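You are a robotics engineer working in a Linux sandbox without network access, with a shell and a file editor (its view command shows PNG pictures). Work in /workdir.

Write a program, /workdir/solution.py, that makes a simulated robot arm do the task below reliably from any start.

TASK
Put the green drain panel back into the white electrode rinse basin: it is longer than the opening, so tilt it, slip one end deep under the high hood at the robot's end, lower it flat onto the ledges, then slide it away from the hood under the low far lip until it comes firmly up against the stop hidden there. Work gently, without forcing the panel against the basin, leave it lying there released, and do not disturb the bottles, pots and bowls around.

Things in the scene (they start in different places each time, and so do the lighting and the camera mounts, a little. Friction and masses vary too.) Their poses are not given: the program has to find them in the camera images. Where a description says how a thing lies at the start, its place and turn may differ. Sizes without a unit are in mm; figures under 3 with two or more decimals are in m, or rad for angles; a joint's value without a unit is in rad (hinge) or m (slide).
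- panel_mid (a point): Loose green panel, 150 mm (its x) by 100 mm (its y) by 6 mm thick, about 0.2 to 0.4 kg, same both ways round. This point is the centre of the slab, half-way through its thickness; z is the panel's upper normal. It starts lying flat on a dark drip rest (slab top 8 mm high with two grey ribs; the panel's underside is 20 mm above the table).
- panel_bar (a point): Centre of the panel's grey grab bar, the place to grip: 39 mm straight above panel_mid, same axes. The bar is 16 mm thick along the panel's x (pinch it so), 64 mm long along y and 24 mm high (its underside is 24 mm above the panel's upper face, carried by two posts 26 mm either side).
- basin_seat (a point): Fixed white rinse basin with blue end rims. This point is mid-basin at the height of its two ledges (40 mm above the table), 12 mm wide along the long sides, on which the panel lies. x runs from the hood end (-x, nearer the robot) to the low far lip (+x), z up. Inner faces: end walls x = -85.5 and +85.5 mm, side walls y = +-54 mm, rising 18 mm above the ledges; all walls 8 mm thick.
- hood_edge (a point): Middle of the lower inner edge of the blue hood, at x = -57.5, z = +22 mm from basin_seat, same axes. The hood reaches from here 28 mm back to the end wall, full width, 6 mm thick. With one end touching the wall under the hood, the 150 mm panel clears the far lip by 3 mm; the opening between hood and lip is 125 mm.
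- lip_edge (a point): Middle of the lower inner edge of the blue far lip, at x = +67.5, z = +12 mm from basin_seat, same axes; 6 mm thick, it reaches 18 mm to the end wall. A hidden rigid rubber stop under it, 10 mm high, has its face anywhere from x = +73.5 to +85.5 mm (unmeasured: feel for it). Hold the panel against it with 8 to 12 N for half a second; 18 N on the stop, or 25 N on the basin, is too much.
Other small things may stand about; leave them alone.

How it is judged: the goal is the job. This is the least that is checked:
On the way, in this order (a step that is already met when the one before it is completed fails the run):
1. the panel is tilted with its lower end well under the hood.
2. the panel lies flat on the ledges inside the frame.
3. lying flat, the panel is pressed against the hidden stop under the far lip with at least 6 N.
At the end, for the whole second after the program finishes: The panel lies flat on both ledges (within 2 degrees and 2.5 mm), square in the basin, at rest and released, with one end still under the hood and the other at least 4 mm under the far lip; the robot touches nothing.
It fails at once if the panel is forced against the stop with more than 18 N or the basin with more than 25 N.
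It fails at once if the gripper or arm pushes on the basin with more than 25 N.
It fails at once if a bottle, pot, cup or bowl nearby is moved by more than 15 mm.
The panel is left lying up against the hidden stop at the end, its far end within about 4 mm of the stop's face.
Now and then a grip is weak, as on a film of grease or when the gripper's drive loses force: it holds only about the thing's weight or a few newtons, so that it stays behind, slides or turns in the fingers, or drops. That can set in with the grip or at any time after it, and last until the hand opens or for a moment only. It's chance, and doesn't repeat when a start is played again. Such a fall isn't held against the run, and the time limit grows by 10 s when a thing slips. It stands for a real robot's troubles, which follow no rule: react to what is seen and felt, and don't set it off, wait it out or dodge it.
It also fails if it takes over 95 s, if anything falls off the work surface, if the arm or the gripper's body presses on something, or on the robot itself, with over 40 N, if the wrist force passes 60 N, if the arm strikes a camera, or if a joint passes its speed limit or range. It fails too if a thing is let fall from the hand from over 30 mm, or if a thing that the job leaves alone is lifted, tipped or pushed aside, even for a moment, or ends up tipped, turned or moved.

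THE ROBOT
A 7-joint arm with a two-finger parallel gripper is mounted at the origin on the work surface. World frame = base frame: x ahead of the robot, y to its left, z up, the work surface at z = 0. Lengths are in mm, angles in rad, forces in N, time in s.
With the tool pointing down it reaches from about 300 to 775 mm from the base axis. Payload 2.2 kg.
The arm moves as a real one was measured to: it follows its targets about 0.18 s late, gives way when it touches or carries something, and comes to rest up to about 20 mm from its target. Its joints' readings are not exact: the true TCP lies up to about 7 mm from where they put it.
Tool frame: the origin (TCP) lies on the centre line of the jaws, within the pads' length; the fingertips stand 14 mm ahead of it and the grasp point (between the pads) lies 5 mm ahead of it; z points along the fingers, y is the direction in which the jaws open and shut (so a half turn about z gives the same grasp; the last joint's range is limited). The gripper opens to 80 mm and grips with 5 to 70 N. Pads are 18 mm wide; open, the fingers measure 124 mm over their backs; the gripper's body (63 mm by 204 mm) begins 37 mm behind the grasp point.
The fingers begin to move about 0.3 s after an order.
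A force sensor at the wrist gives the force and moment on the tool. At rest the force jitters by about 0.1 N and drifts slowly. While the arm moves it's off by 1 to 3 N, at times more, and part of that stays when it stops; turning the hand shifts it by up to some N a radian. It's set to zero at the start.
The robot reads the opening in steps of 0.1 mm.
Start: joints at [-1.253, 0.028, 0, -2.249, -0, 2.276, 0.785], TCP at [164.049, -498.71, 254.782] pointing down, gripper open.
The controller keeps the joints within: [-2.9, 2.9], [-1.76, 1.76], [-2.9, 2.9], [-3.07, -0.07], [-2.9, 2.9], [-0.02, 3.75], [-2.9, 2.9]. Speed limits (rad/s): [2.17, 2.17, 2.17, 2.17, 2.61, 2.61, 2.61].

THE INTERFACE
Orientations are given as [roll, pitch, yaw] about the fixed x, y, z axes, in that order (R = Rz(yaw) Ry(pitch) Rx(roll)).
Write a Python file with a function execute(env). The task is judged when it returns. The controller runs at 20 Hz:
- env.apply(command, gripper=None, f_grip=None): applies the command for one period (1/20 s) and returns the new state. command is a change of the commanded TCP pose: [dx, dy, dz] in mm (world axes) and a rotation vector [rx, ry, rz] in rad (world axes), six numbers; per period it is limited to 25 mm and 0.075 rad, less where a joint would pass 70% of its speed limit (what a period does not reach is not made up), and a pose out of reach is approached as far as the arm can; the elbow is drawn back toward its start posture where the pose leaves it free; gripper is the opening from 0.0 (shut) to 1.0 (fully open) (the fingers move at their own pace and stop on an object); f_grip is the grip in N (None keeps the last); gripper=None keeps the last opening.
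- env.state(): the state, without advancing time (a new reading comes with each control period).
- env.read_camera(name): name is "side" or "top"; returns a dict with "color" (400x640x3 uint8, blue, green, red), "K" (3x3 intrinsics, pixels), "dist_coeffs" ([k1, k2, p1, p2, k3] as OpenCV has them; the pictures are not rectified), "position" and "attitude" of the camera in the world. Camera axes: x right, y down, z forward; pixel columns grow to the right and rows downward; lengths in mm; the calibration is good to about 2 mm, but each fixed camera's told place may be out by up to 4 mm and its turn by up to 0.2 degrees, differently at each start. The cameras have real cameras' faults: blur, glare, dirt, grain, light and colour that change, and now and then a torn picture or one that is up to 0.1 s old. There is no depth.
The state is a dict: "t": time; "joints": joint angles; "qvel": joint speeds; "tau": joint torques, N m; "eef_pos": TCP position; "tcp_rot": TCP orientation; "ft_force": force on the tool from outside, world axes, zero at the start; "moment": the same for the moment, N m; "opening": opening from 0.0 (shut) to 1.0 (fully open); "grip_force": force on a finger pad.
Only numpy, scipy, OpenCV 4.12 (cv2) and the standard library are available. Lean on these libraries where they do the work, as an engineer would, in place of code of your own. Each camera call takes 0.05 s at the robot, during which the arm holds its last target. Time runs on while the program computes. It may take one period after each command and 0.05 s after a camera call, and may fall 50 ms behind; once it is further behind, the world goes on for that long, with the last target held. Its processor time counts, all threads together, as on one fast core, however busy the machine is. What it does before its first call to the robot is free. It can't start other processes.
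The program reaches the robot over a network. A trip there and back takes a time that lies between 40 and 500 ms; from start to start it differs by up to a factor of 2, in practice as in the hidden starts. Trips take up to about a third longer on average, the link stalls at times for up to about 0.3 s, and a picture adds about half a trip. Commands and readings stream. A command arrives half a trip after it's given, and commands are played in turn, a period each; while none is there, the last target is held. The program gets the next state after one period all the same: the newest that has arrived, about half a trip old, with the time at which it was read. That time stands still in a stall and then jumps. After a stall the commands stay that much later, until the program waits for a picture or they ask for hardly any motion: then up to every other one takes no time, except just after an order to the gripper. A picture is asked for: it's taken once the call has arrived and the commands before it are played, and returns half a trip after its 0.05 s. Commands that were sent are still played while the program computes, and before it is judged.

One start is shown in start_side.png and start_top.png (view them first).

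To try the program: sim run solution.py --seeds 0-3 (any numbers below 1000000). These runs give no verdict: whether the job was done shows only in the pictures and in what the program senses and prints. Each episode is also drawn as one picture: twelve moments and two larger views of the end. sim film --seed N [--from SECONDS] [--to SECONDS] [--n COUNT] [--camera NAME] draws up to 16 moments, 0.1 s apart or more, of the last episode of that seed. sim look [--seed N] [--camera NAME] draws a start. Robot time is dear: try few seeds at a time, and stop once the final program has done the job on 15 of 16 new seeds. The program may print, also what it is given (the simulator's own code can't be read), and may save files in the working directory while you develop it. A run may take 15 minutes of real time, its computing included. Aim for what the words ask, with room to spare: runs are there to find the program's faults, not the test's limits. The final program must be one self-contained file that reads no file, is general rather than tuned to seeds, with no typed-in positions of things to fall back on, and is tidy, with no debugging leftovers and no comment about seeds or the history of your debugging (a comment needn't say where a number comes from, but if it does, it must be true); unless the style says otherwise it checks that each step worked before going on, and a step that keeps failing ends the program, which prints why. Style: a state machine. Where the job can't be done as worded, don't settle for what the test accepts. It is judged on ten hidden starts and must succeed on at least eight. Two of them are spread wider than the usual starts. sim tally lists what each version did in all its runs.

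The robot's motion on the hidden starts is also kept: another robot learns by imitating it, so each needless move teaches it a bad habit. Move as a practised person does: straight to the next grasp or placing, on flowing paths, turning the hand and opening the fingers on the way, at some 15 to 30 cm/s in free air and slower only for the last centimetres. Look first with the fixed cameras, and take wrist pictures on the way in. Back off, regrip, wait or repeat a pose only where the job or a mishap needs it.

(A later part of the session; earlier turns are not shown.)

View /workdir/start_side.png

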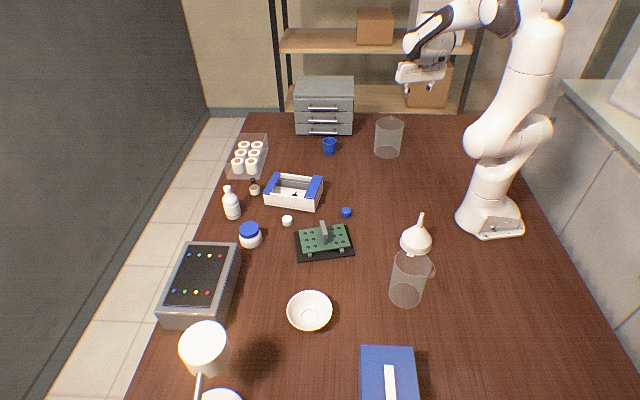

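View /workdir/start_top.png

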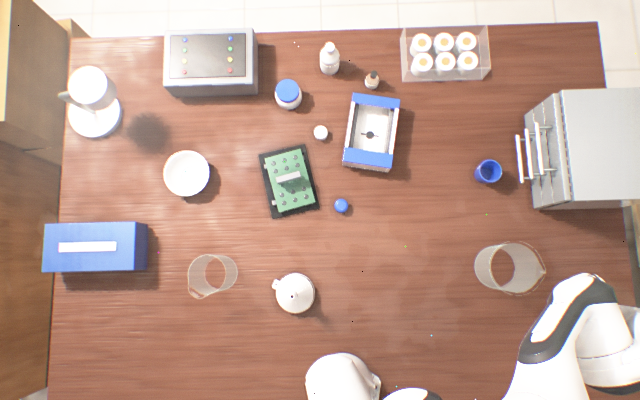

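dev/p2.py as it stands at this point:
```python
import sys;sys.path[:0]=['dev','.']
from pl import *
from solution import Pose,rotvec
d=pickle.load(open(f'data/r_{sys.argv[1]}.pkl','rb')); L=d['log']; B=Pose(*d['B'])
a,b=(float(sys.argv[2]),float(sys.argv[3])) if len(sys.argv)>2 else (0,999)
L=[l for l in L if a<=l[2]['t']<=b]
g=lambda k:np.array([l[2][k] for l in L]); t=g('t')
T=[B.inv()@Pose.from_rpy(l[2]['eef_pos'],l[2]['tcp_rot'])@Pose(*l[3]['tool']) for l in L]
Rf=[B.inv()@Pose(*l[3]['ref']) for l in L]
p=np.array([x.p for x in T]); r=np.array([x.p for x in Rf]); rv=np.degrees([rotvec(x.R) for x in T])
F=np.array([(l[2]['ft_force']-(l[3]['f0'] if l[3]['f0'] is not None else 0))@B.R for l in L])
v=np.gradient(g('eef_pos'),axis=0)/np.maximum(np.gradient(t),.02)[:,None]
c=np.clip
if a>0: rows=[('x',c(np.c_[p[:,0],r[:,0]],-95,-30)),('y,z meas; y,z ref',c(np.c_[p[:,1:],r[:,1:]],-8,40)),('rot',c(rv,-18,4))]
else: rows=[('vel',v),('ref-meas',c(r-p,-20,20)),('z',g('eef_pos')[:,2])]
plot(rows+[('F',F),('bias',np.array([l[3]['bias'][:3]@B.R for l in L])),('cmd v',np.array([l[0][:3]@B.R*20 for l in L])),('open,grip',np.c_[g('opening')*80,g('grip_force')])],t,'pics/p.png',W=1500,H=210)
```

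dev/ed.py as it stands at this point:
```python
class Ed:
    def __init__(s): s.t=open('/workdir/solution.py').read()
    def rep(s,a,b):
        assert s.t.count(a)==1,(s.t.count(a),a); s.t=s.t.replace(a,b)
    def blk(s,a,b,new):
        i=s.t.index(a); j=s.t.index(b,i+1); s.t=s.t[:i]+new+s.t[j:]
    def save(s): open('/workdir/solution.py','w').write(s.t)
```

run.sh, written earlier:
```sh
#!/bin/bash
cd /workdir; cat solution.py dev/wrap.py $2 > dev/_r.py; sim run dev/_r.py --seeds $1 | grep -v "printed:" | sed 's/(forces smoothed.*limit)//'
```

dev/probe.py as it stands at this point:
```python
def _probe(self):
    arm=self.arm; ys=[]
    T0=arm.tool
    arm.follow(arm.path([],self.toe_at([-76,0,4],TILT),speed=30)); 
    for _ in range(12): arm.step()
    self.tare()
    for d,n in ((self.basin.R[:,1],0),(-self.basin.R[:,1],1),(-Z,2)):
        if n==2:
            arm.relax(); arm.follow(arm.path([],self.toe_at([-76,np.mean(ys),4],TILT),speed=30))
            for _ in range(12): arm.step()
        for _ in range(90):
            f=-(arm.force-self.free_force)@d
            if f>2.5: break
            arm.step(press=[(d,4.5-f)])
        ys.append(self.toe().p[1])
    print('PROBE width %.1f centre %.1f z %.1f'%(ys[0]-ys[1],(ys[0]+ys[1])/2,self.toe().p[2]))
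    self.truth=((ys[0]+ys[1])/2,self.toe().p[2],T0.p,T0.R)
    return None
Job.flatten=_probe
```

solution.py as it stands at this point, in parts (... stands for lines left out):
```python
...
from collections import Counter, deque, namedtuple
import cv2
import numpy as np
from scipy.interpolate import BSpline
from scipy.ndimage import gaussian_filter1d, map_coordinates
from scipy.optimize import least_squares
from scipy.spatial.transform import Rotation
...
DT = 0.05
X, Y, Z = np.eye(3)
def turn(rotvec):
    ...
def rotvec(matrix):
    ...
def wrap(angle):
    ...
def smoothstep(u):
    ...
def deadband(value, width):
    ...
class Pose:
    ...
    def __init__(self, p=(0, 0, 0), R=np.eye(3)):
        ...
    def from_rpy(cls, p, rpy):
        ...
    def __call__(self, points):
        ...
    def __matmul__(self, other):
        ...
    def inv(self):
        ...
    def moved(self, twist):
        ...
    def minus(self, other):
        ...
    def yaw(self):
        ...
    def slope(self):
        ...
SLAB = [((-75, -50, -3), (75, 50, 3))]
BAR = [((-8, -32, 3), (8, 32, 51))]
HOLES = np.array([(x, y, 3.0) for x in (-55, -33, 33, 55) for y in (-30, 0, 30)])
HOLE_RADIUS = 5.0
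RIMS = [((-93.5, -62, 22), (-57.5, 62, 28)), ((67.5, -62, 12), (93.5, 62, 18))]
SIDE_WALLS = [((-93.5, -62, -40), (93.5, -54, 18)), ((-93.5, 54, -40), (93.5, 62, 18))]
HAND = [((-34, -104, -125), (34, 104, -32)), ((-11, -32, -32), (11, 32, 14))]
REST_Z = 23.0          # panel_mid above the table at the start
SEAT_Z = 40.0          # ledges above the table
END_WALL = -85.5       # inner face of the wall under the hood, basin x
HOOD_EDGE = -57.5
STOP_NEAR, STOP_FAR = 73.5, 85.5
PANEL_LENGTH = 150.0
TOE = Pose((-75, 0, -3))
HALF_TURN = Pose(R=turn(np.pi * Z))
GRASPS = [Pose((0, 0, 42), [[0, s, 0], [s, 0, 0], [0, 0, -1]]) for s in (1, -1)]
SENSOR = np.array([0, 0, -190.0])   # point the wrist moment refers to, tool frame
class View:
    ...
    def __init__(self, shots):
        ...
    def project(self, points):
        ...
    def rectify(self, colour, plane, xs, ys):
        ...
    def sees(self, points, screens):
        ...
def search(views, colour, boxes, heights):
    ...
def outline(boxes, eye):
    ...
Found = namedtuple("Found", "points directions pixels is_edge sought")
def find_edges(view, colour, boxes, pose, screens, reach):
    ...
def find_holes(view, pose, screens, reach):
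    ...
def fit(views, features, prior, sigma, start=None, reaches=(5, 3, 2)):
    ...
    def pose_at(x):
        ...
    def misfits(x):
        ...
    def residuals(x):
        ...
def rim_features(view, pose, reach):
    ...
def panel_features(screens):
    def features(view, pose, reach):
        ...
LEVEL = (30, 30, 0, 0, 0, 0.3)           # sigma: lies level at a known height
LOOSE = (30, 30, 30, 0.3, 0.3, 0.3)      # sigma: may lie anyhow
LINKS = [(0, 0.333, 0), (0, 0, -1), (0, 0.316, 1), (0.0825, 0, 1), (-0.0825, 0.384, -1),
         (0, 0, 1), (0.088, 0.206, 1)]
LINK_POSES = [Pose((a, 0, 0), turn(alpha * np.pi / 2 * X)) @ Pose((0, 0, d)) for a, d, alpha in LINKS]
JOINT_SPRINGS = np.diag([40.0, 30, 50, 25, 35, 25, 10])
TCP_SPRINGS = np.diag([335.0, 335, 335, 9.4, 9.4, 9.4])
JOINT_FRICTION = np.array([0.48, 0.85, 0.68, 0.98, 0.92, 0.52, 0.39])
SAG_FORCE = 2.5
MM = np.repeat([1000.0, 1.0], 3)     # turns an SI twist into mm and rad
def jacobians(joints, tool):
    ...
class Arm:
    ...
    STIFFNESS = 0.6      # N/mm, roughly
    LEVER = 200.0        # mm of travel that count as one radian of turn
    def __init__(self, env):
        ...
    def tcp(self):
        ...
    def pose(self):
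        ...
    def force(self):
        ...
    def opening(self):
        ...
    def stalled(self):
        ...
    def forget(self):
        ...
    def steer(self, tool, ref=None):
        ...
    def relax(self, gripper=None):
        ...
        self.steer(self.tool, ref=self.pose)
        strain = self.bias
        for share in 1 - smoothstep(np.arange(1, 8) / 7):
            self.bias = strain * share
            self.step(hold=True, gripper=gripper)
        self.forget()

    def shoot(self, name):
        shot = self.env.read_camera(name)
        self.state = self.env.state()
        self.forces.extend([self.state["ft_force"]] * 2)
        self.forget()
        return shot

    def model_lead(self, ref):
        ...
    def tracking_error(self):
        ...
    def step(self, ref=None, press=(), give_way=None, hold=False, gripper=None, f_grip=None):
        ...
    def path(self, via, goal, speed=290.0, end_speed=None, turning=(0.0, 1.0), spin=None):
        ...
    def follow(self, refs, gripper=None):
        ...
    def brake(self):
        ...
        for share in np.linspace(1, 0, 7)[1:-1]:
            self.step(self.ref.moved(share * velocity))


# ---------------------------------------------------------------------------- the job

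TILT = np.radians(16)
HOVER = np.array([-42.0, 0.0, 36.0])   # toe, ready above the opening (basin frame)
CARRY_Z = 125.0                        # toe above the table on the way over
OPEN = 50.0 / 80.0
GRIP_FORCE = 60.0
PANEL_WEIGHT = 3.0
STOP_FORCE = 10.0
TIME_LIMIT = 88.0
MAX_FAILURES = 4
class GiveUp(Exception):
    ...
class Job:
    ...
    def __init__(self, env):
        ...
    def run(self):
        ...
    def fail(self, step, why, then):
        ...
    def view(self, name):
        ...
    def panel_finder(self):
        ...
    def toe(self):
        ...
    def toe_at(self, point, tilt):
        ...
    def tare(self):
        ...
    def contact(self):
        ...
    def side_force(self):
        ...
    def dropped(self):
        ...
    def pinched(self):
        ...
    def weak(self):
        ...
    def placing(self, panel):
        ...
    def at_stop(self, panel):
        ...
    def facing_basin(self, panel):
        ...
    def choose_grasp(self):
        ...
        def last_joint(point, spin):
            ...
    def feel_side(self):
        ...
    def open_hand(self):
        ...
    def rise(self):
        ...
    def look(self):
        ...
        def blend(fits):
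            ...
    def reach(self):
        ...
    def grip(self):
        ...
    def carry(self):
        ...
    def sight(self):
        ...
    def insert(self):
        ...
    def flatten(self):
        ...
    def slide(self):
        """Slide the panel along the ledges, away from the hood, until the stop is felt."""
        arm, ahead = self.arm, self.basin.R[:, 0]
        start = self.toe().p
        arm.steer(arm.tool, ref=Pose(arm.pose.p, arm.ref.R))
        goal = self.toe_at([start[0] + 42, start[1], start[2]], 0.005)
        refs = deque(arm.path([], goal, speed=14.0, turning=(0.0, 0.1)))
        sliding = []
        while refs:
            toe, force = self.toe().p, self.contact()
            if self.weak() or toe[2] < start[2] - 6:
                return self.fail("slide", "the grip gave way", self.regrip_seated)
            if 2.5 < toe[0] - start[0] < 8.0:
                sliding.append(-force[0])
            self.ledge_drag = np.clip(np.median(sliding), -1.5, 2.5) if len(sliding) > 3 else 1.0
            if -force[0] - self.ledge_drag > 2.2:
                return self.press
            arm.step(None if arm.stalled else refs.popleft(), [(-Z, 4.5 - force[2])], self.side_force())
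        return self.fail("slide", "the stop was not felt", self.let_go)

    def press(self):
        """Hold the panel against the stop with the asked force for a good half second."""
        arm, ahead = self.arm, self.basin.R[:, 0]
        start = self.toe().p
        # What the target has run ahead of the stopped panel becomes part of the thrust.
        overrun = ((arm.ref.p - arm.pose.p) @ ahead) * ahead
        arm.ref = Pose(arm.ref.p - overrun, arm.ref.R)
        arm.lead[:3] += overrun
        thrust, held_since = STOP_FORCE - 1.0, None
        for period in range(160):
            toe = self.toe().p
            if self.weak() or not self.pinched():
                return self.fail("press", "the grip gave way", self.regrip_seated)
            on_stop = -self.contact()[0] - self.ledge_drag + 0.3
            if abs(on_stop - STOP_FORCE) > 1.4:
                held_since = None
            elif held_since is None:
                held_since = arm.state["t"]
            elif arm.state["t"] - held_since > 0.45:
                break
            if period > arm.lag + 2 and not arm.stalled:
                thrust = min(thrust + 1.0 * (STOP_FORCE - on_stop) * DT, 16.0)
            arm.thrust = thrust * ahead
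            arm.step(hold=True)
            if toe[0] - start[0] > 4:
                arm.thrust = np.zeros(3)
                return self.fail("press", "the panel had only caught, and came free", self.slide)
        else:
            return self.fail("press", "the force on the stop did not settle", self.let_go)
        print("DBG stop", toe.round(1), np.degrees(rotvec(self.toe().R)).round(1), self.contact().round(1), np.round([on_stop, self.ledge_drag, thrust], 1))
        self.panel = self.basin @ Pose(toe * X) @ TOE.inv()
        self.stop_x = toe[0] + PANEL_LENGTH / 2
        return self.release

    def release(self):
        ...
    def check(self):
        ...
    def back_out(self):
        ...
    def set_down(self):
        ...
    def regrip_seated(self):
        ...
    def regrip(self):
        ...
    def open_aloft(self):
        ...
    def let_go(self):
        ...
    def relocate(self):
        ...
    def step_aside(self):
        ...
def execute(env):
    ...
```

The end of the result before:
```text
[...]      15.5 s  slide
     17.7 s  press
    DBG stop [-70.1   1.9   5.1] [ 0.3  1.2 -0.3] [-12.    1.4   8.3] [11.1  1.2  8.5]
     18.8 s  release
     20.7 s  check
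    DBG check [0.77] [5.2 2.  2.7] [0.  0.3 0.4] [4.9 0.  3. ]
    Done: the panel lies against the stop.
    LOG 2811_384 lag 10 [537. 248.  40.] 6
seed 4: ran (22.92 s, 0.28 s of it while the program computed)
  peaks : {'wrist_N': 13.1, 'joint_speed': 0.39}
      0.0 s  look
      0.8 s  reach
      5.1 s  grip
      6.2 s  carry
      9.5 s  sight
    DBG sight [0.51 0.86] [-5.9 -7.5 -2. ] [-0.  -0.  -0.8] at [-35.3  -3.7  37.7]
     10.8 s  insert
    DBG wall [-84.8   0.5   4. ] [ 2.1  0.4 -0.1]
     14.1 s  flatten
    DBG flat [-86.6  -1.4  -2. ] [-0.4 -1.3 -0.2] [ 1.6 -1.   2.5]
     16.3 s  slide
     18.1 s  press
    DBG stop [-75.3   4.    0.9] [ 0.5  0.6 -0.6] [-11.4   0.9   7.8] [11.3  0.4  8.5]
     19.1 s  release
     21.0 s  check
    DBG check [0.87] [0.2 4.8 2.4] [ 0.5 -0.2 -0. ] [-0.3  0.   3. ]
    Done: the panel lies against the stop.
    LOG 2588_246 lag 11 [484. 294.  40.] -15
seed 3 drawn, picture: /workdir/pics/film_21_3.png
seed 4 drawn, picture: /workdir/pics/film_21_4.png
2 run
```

```bash
cd /workdir; python3 dev/p2.py 2811_384 12 22; mv pics/p.png pics/p0.png;  python3 dev/p2.py 2588_246 7 22
```

View /workdir/pics/p0.png

View /workdir/pics/p.png

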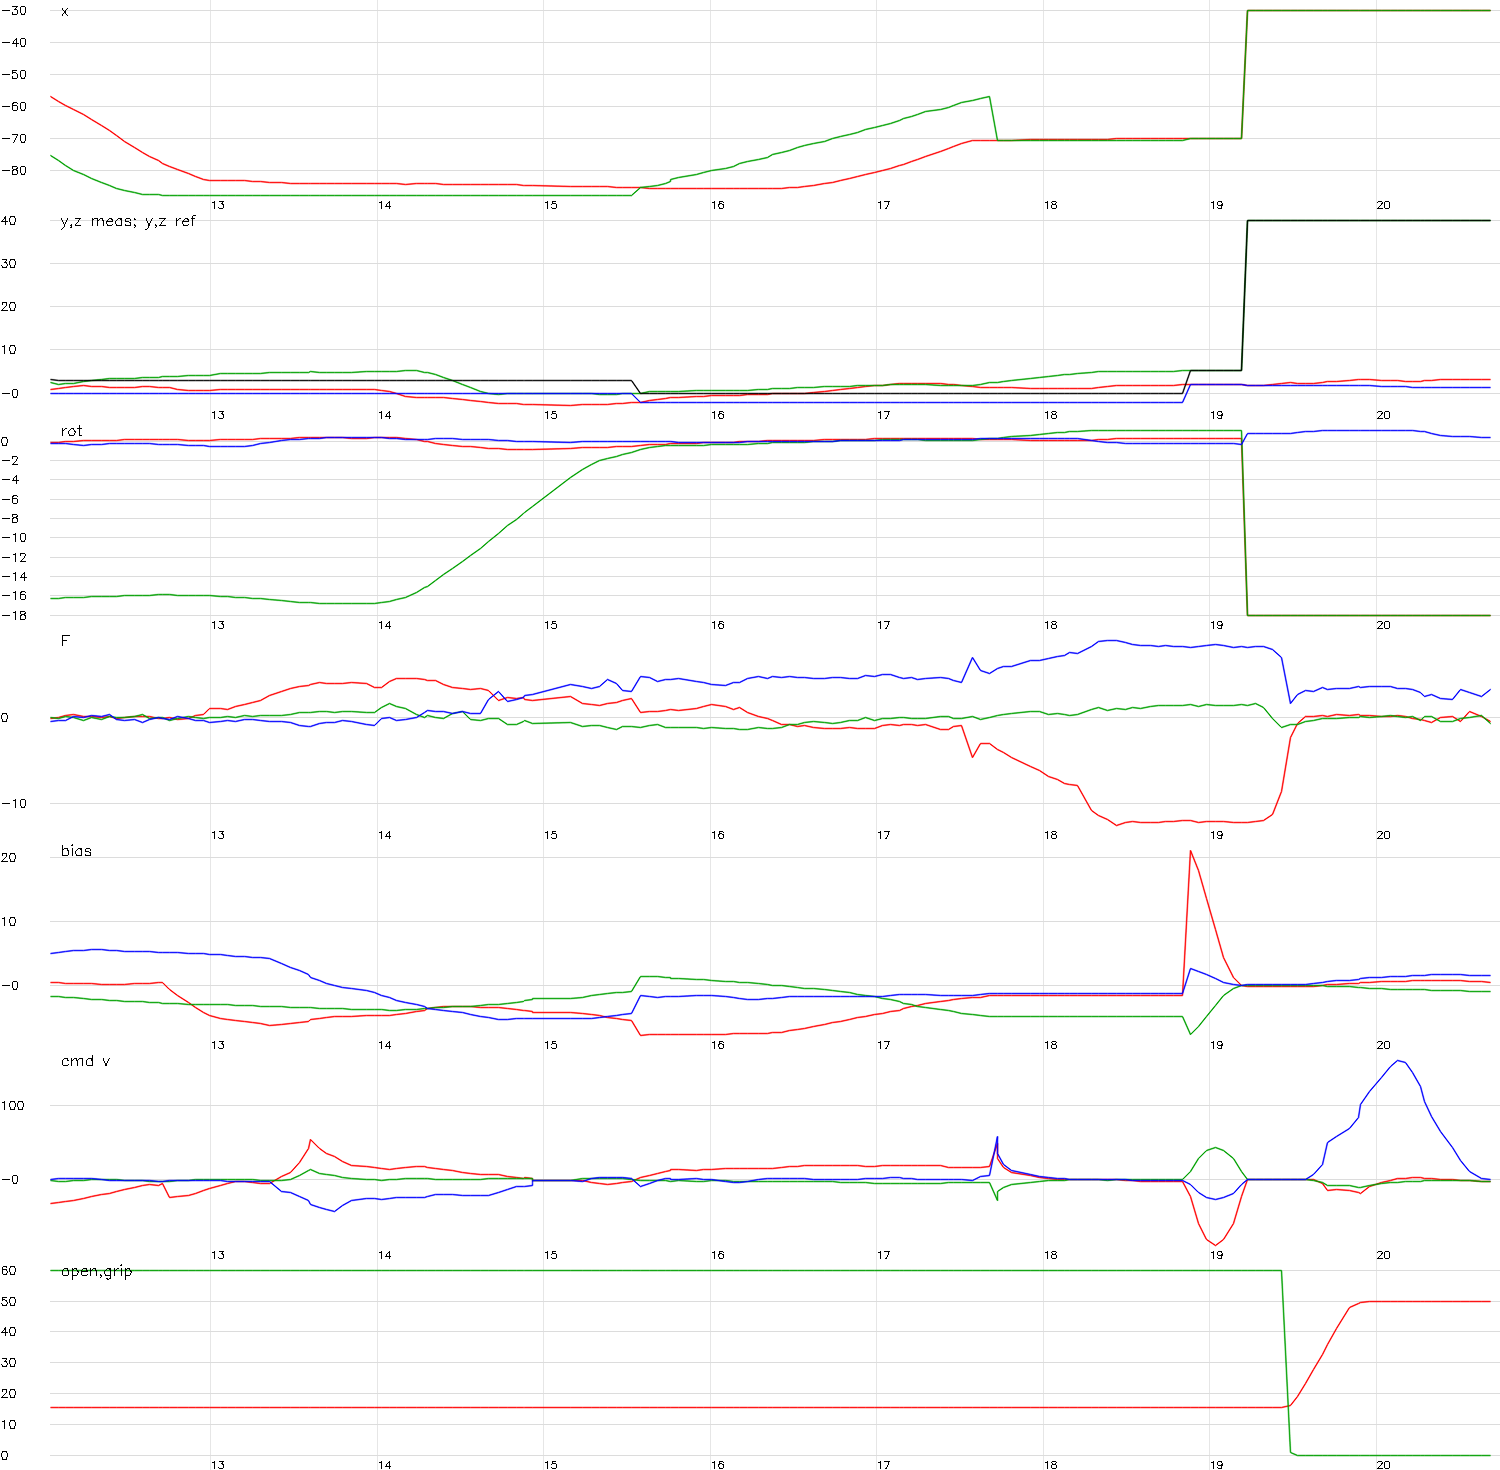

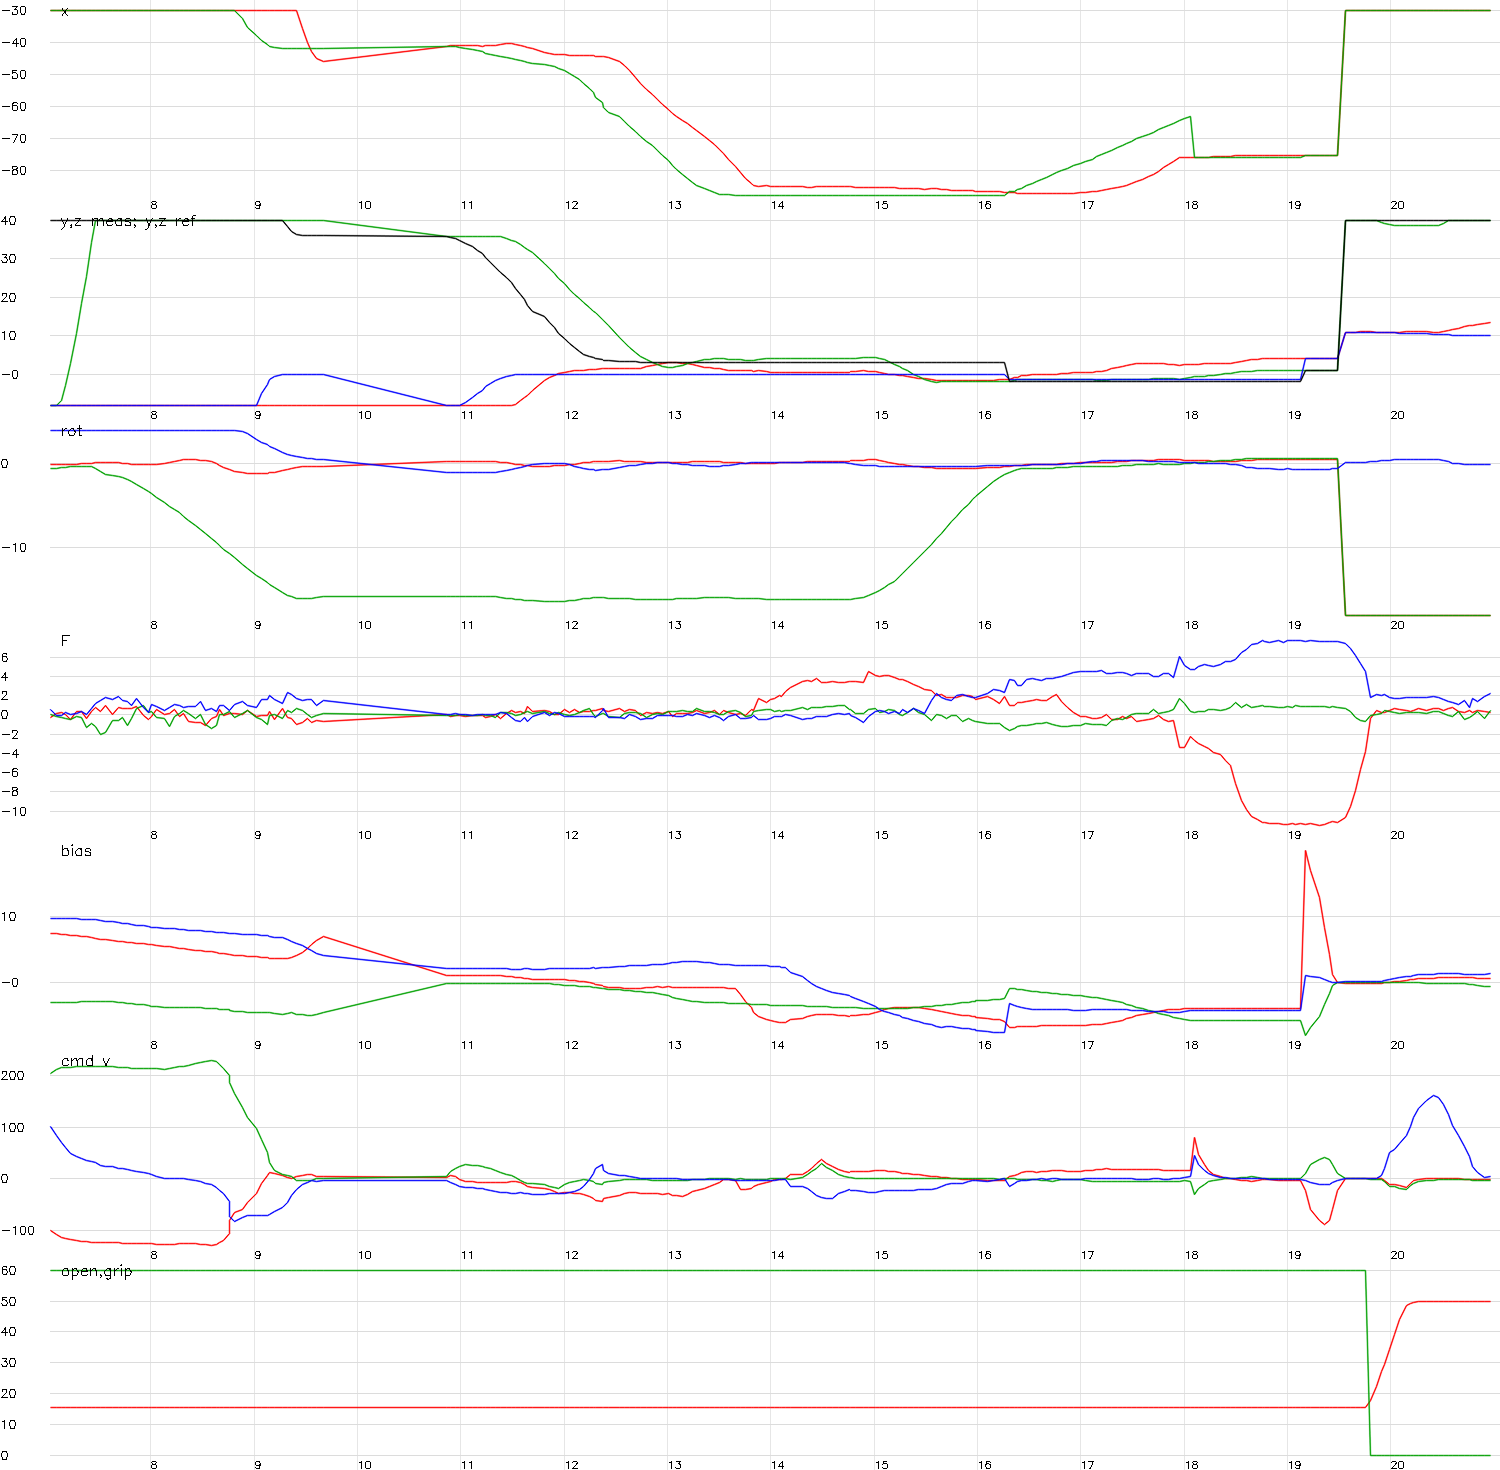

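```bash
cd /workdir; python3 - <<'E'
import sys;sys.path.insert(0,'dev')
from ed import Ed
e=Ed()
e.rep("    def shoot(self, name):",'''    def rebase(self, ref, bias):
        """Change the reference and the bias at once; the target moves over smoothly."""
        self.lead += self.ref.minus(ref) + self.bias - bias
        self.ref, self.bias = ref, bias
        self.forget()

    def shoot(self, name):''')
e.blk("        arm.steer(arm.tool, ref=Pose(arm.pose.p, arm.ref.R))\n","        sliding = []",'''        arm.steer(arm.tool, ref=Pose(arm.pose.p, arm.ref.R))
        arm.rebase(arm.ref, arm.bias - np.r_[(arm.bias[:3] @ ahead) * ahead, 0, 0, 0])   # off the wall
        goal = self.toe_at(start + 42 * X, TOE_DOWN)
        refs = deque(arm.path([], goal, speed=13.0, turning=(0.0, 0.15)))
''')
e.blk("        arm.ref = Pose(arm.ref.p - overrun","        for period in range(160)",'''        arm.rebase(Pose(arm.ref.p - overrun, self.toe_at(start, 2.5 * TOE_DOWN).R), arm.bias)
        thrust, held_since = 0.8 * STOP_FORCE, None
''')
e.rep("HOVER = np","TOE_DOWN = np.radians(0.7)             # keeps the toe on the ledges while the far end is pushed\nHOVER = np")
e.save()
E
sed -i 's/arm.step(press=\[(d,4.5-f)\])/arm.step(press=[(d,5-f)])/' dev/probe.py
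for s in 1-1 5-7 9-9 11-11; do dev/run.sh $s dev/probe.py | grep -E "seed.*ran|DBG|PROBE|LOG|fail|Gave|Error|clearly"; done
```

```text
seed 1: ran (23.54 s, 0.31 s of it while the program computed)
    DBG sight [0.14 0.92] [-5.9  4.3 -2. ] [ 0.  -0.  -0.1] at [-38.3   0.8  36. ]
    DBG wall [-85.4   0.1   3.9] [ 2.2  0.3 -0.3]
    PROBE width 8.8 centre -2.8 z -1.8
    LOG 2582_374 lag 10 [ 474. -261.   40.] 9
seed 5: ran (23.17 s, 0.28 s of it while the program computed)
    DBG sight [0.5  0.97] [-5.  -7.7 -1.1] [-0.   0.1 -0.1] at [-40.3  -1.4  36.5]
    DBG wall [-84.7  -0.    4.9] [2.2 0.2 0.1]
    PROBE width 8.5 centre 0.4 z -2.2
    LOG 2671_499 lag 8 [508. 273.  40.] -9
seed 6: ran (27.84 s, 0.28 s of it while the program computed)
             carry failed: the grip went weak on lifting
    DBG sight [0.5  0.74] [-5.4 -1.8 -2.8] [0.1 0.  0.1] at [-45.3   0.4  34.6]
    DBG wall [-84.    0.1   5.3] [ 2.3  0.5 -0.1]
    PROBE width 8.3 centre -0.9 z -2.9
    LOG 2951_234 lag 10 [604. 255.  40.] -4
seed 7: ran (26.18 s, 0.28 s of it while the program computed)
    DBG sight [0.42 0.73] [-4.   1.1  0.1] [ 0.1 -0.  -0.3] at [-41.1   0.5  35.4]
    DBG wall [-84.3   0.2   4.2] [ 2.3  0.4 -0.4]
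    PROBE width 8.2 centre 0.2 z -0.2
    LOG 2555_291 lag 11 [ 535. -275.   40.] -9
seed 9: ran (25.49 s, 0.31 s of it while the program computed)
             carry failed: the grip went weak on lifting
    DBG sight [0.52 0.97] [-1.2  5.6  0.1] [-0.2 -0.1  0.1] at [-43.3   0.8  33.3]
    DBG wall [-84.7   0.5   3.9] [ 2.5  0.2 -0.5]
    PROBE width 8.0 centre 0.7 z 0.0
    LOG 2662_363 lag 9 [ 618. -115.   40.] 10
seed 11: ran (23.99 s, 0.29 s of it while the program computed)
    DBG sight [0.5  0.88] [-4.7 -6.  -1.3] [0.1 0.  0.1] at [-37.1  -2.2  36.7]
    DBG wall [-83.5   0.9   4.4] [ 2.5 -0.  -0.7]
    PROBE width 8.3 centre -0.5 z -2.4
    LOG 2652_300 lag 10 [542. 148.  40.] -16
```

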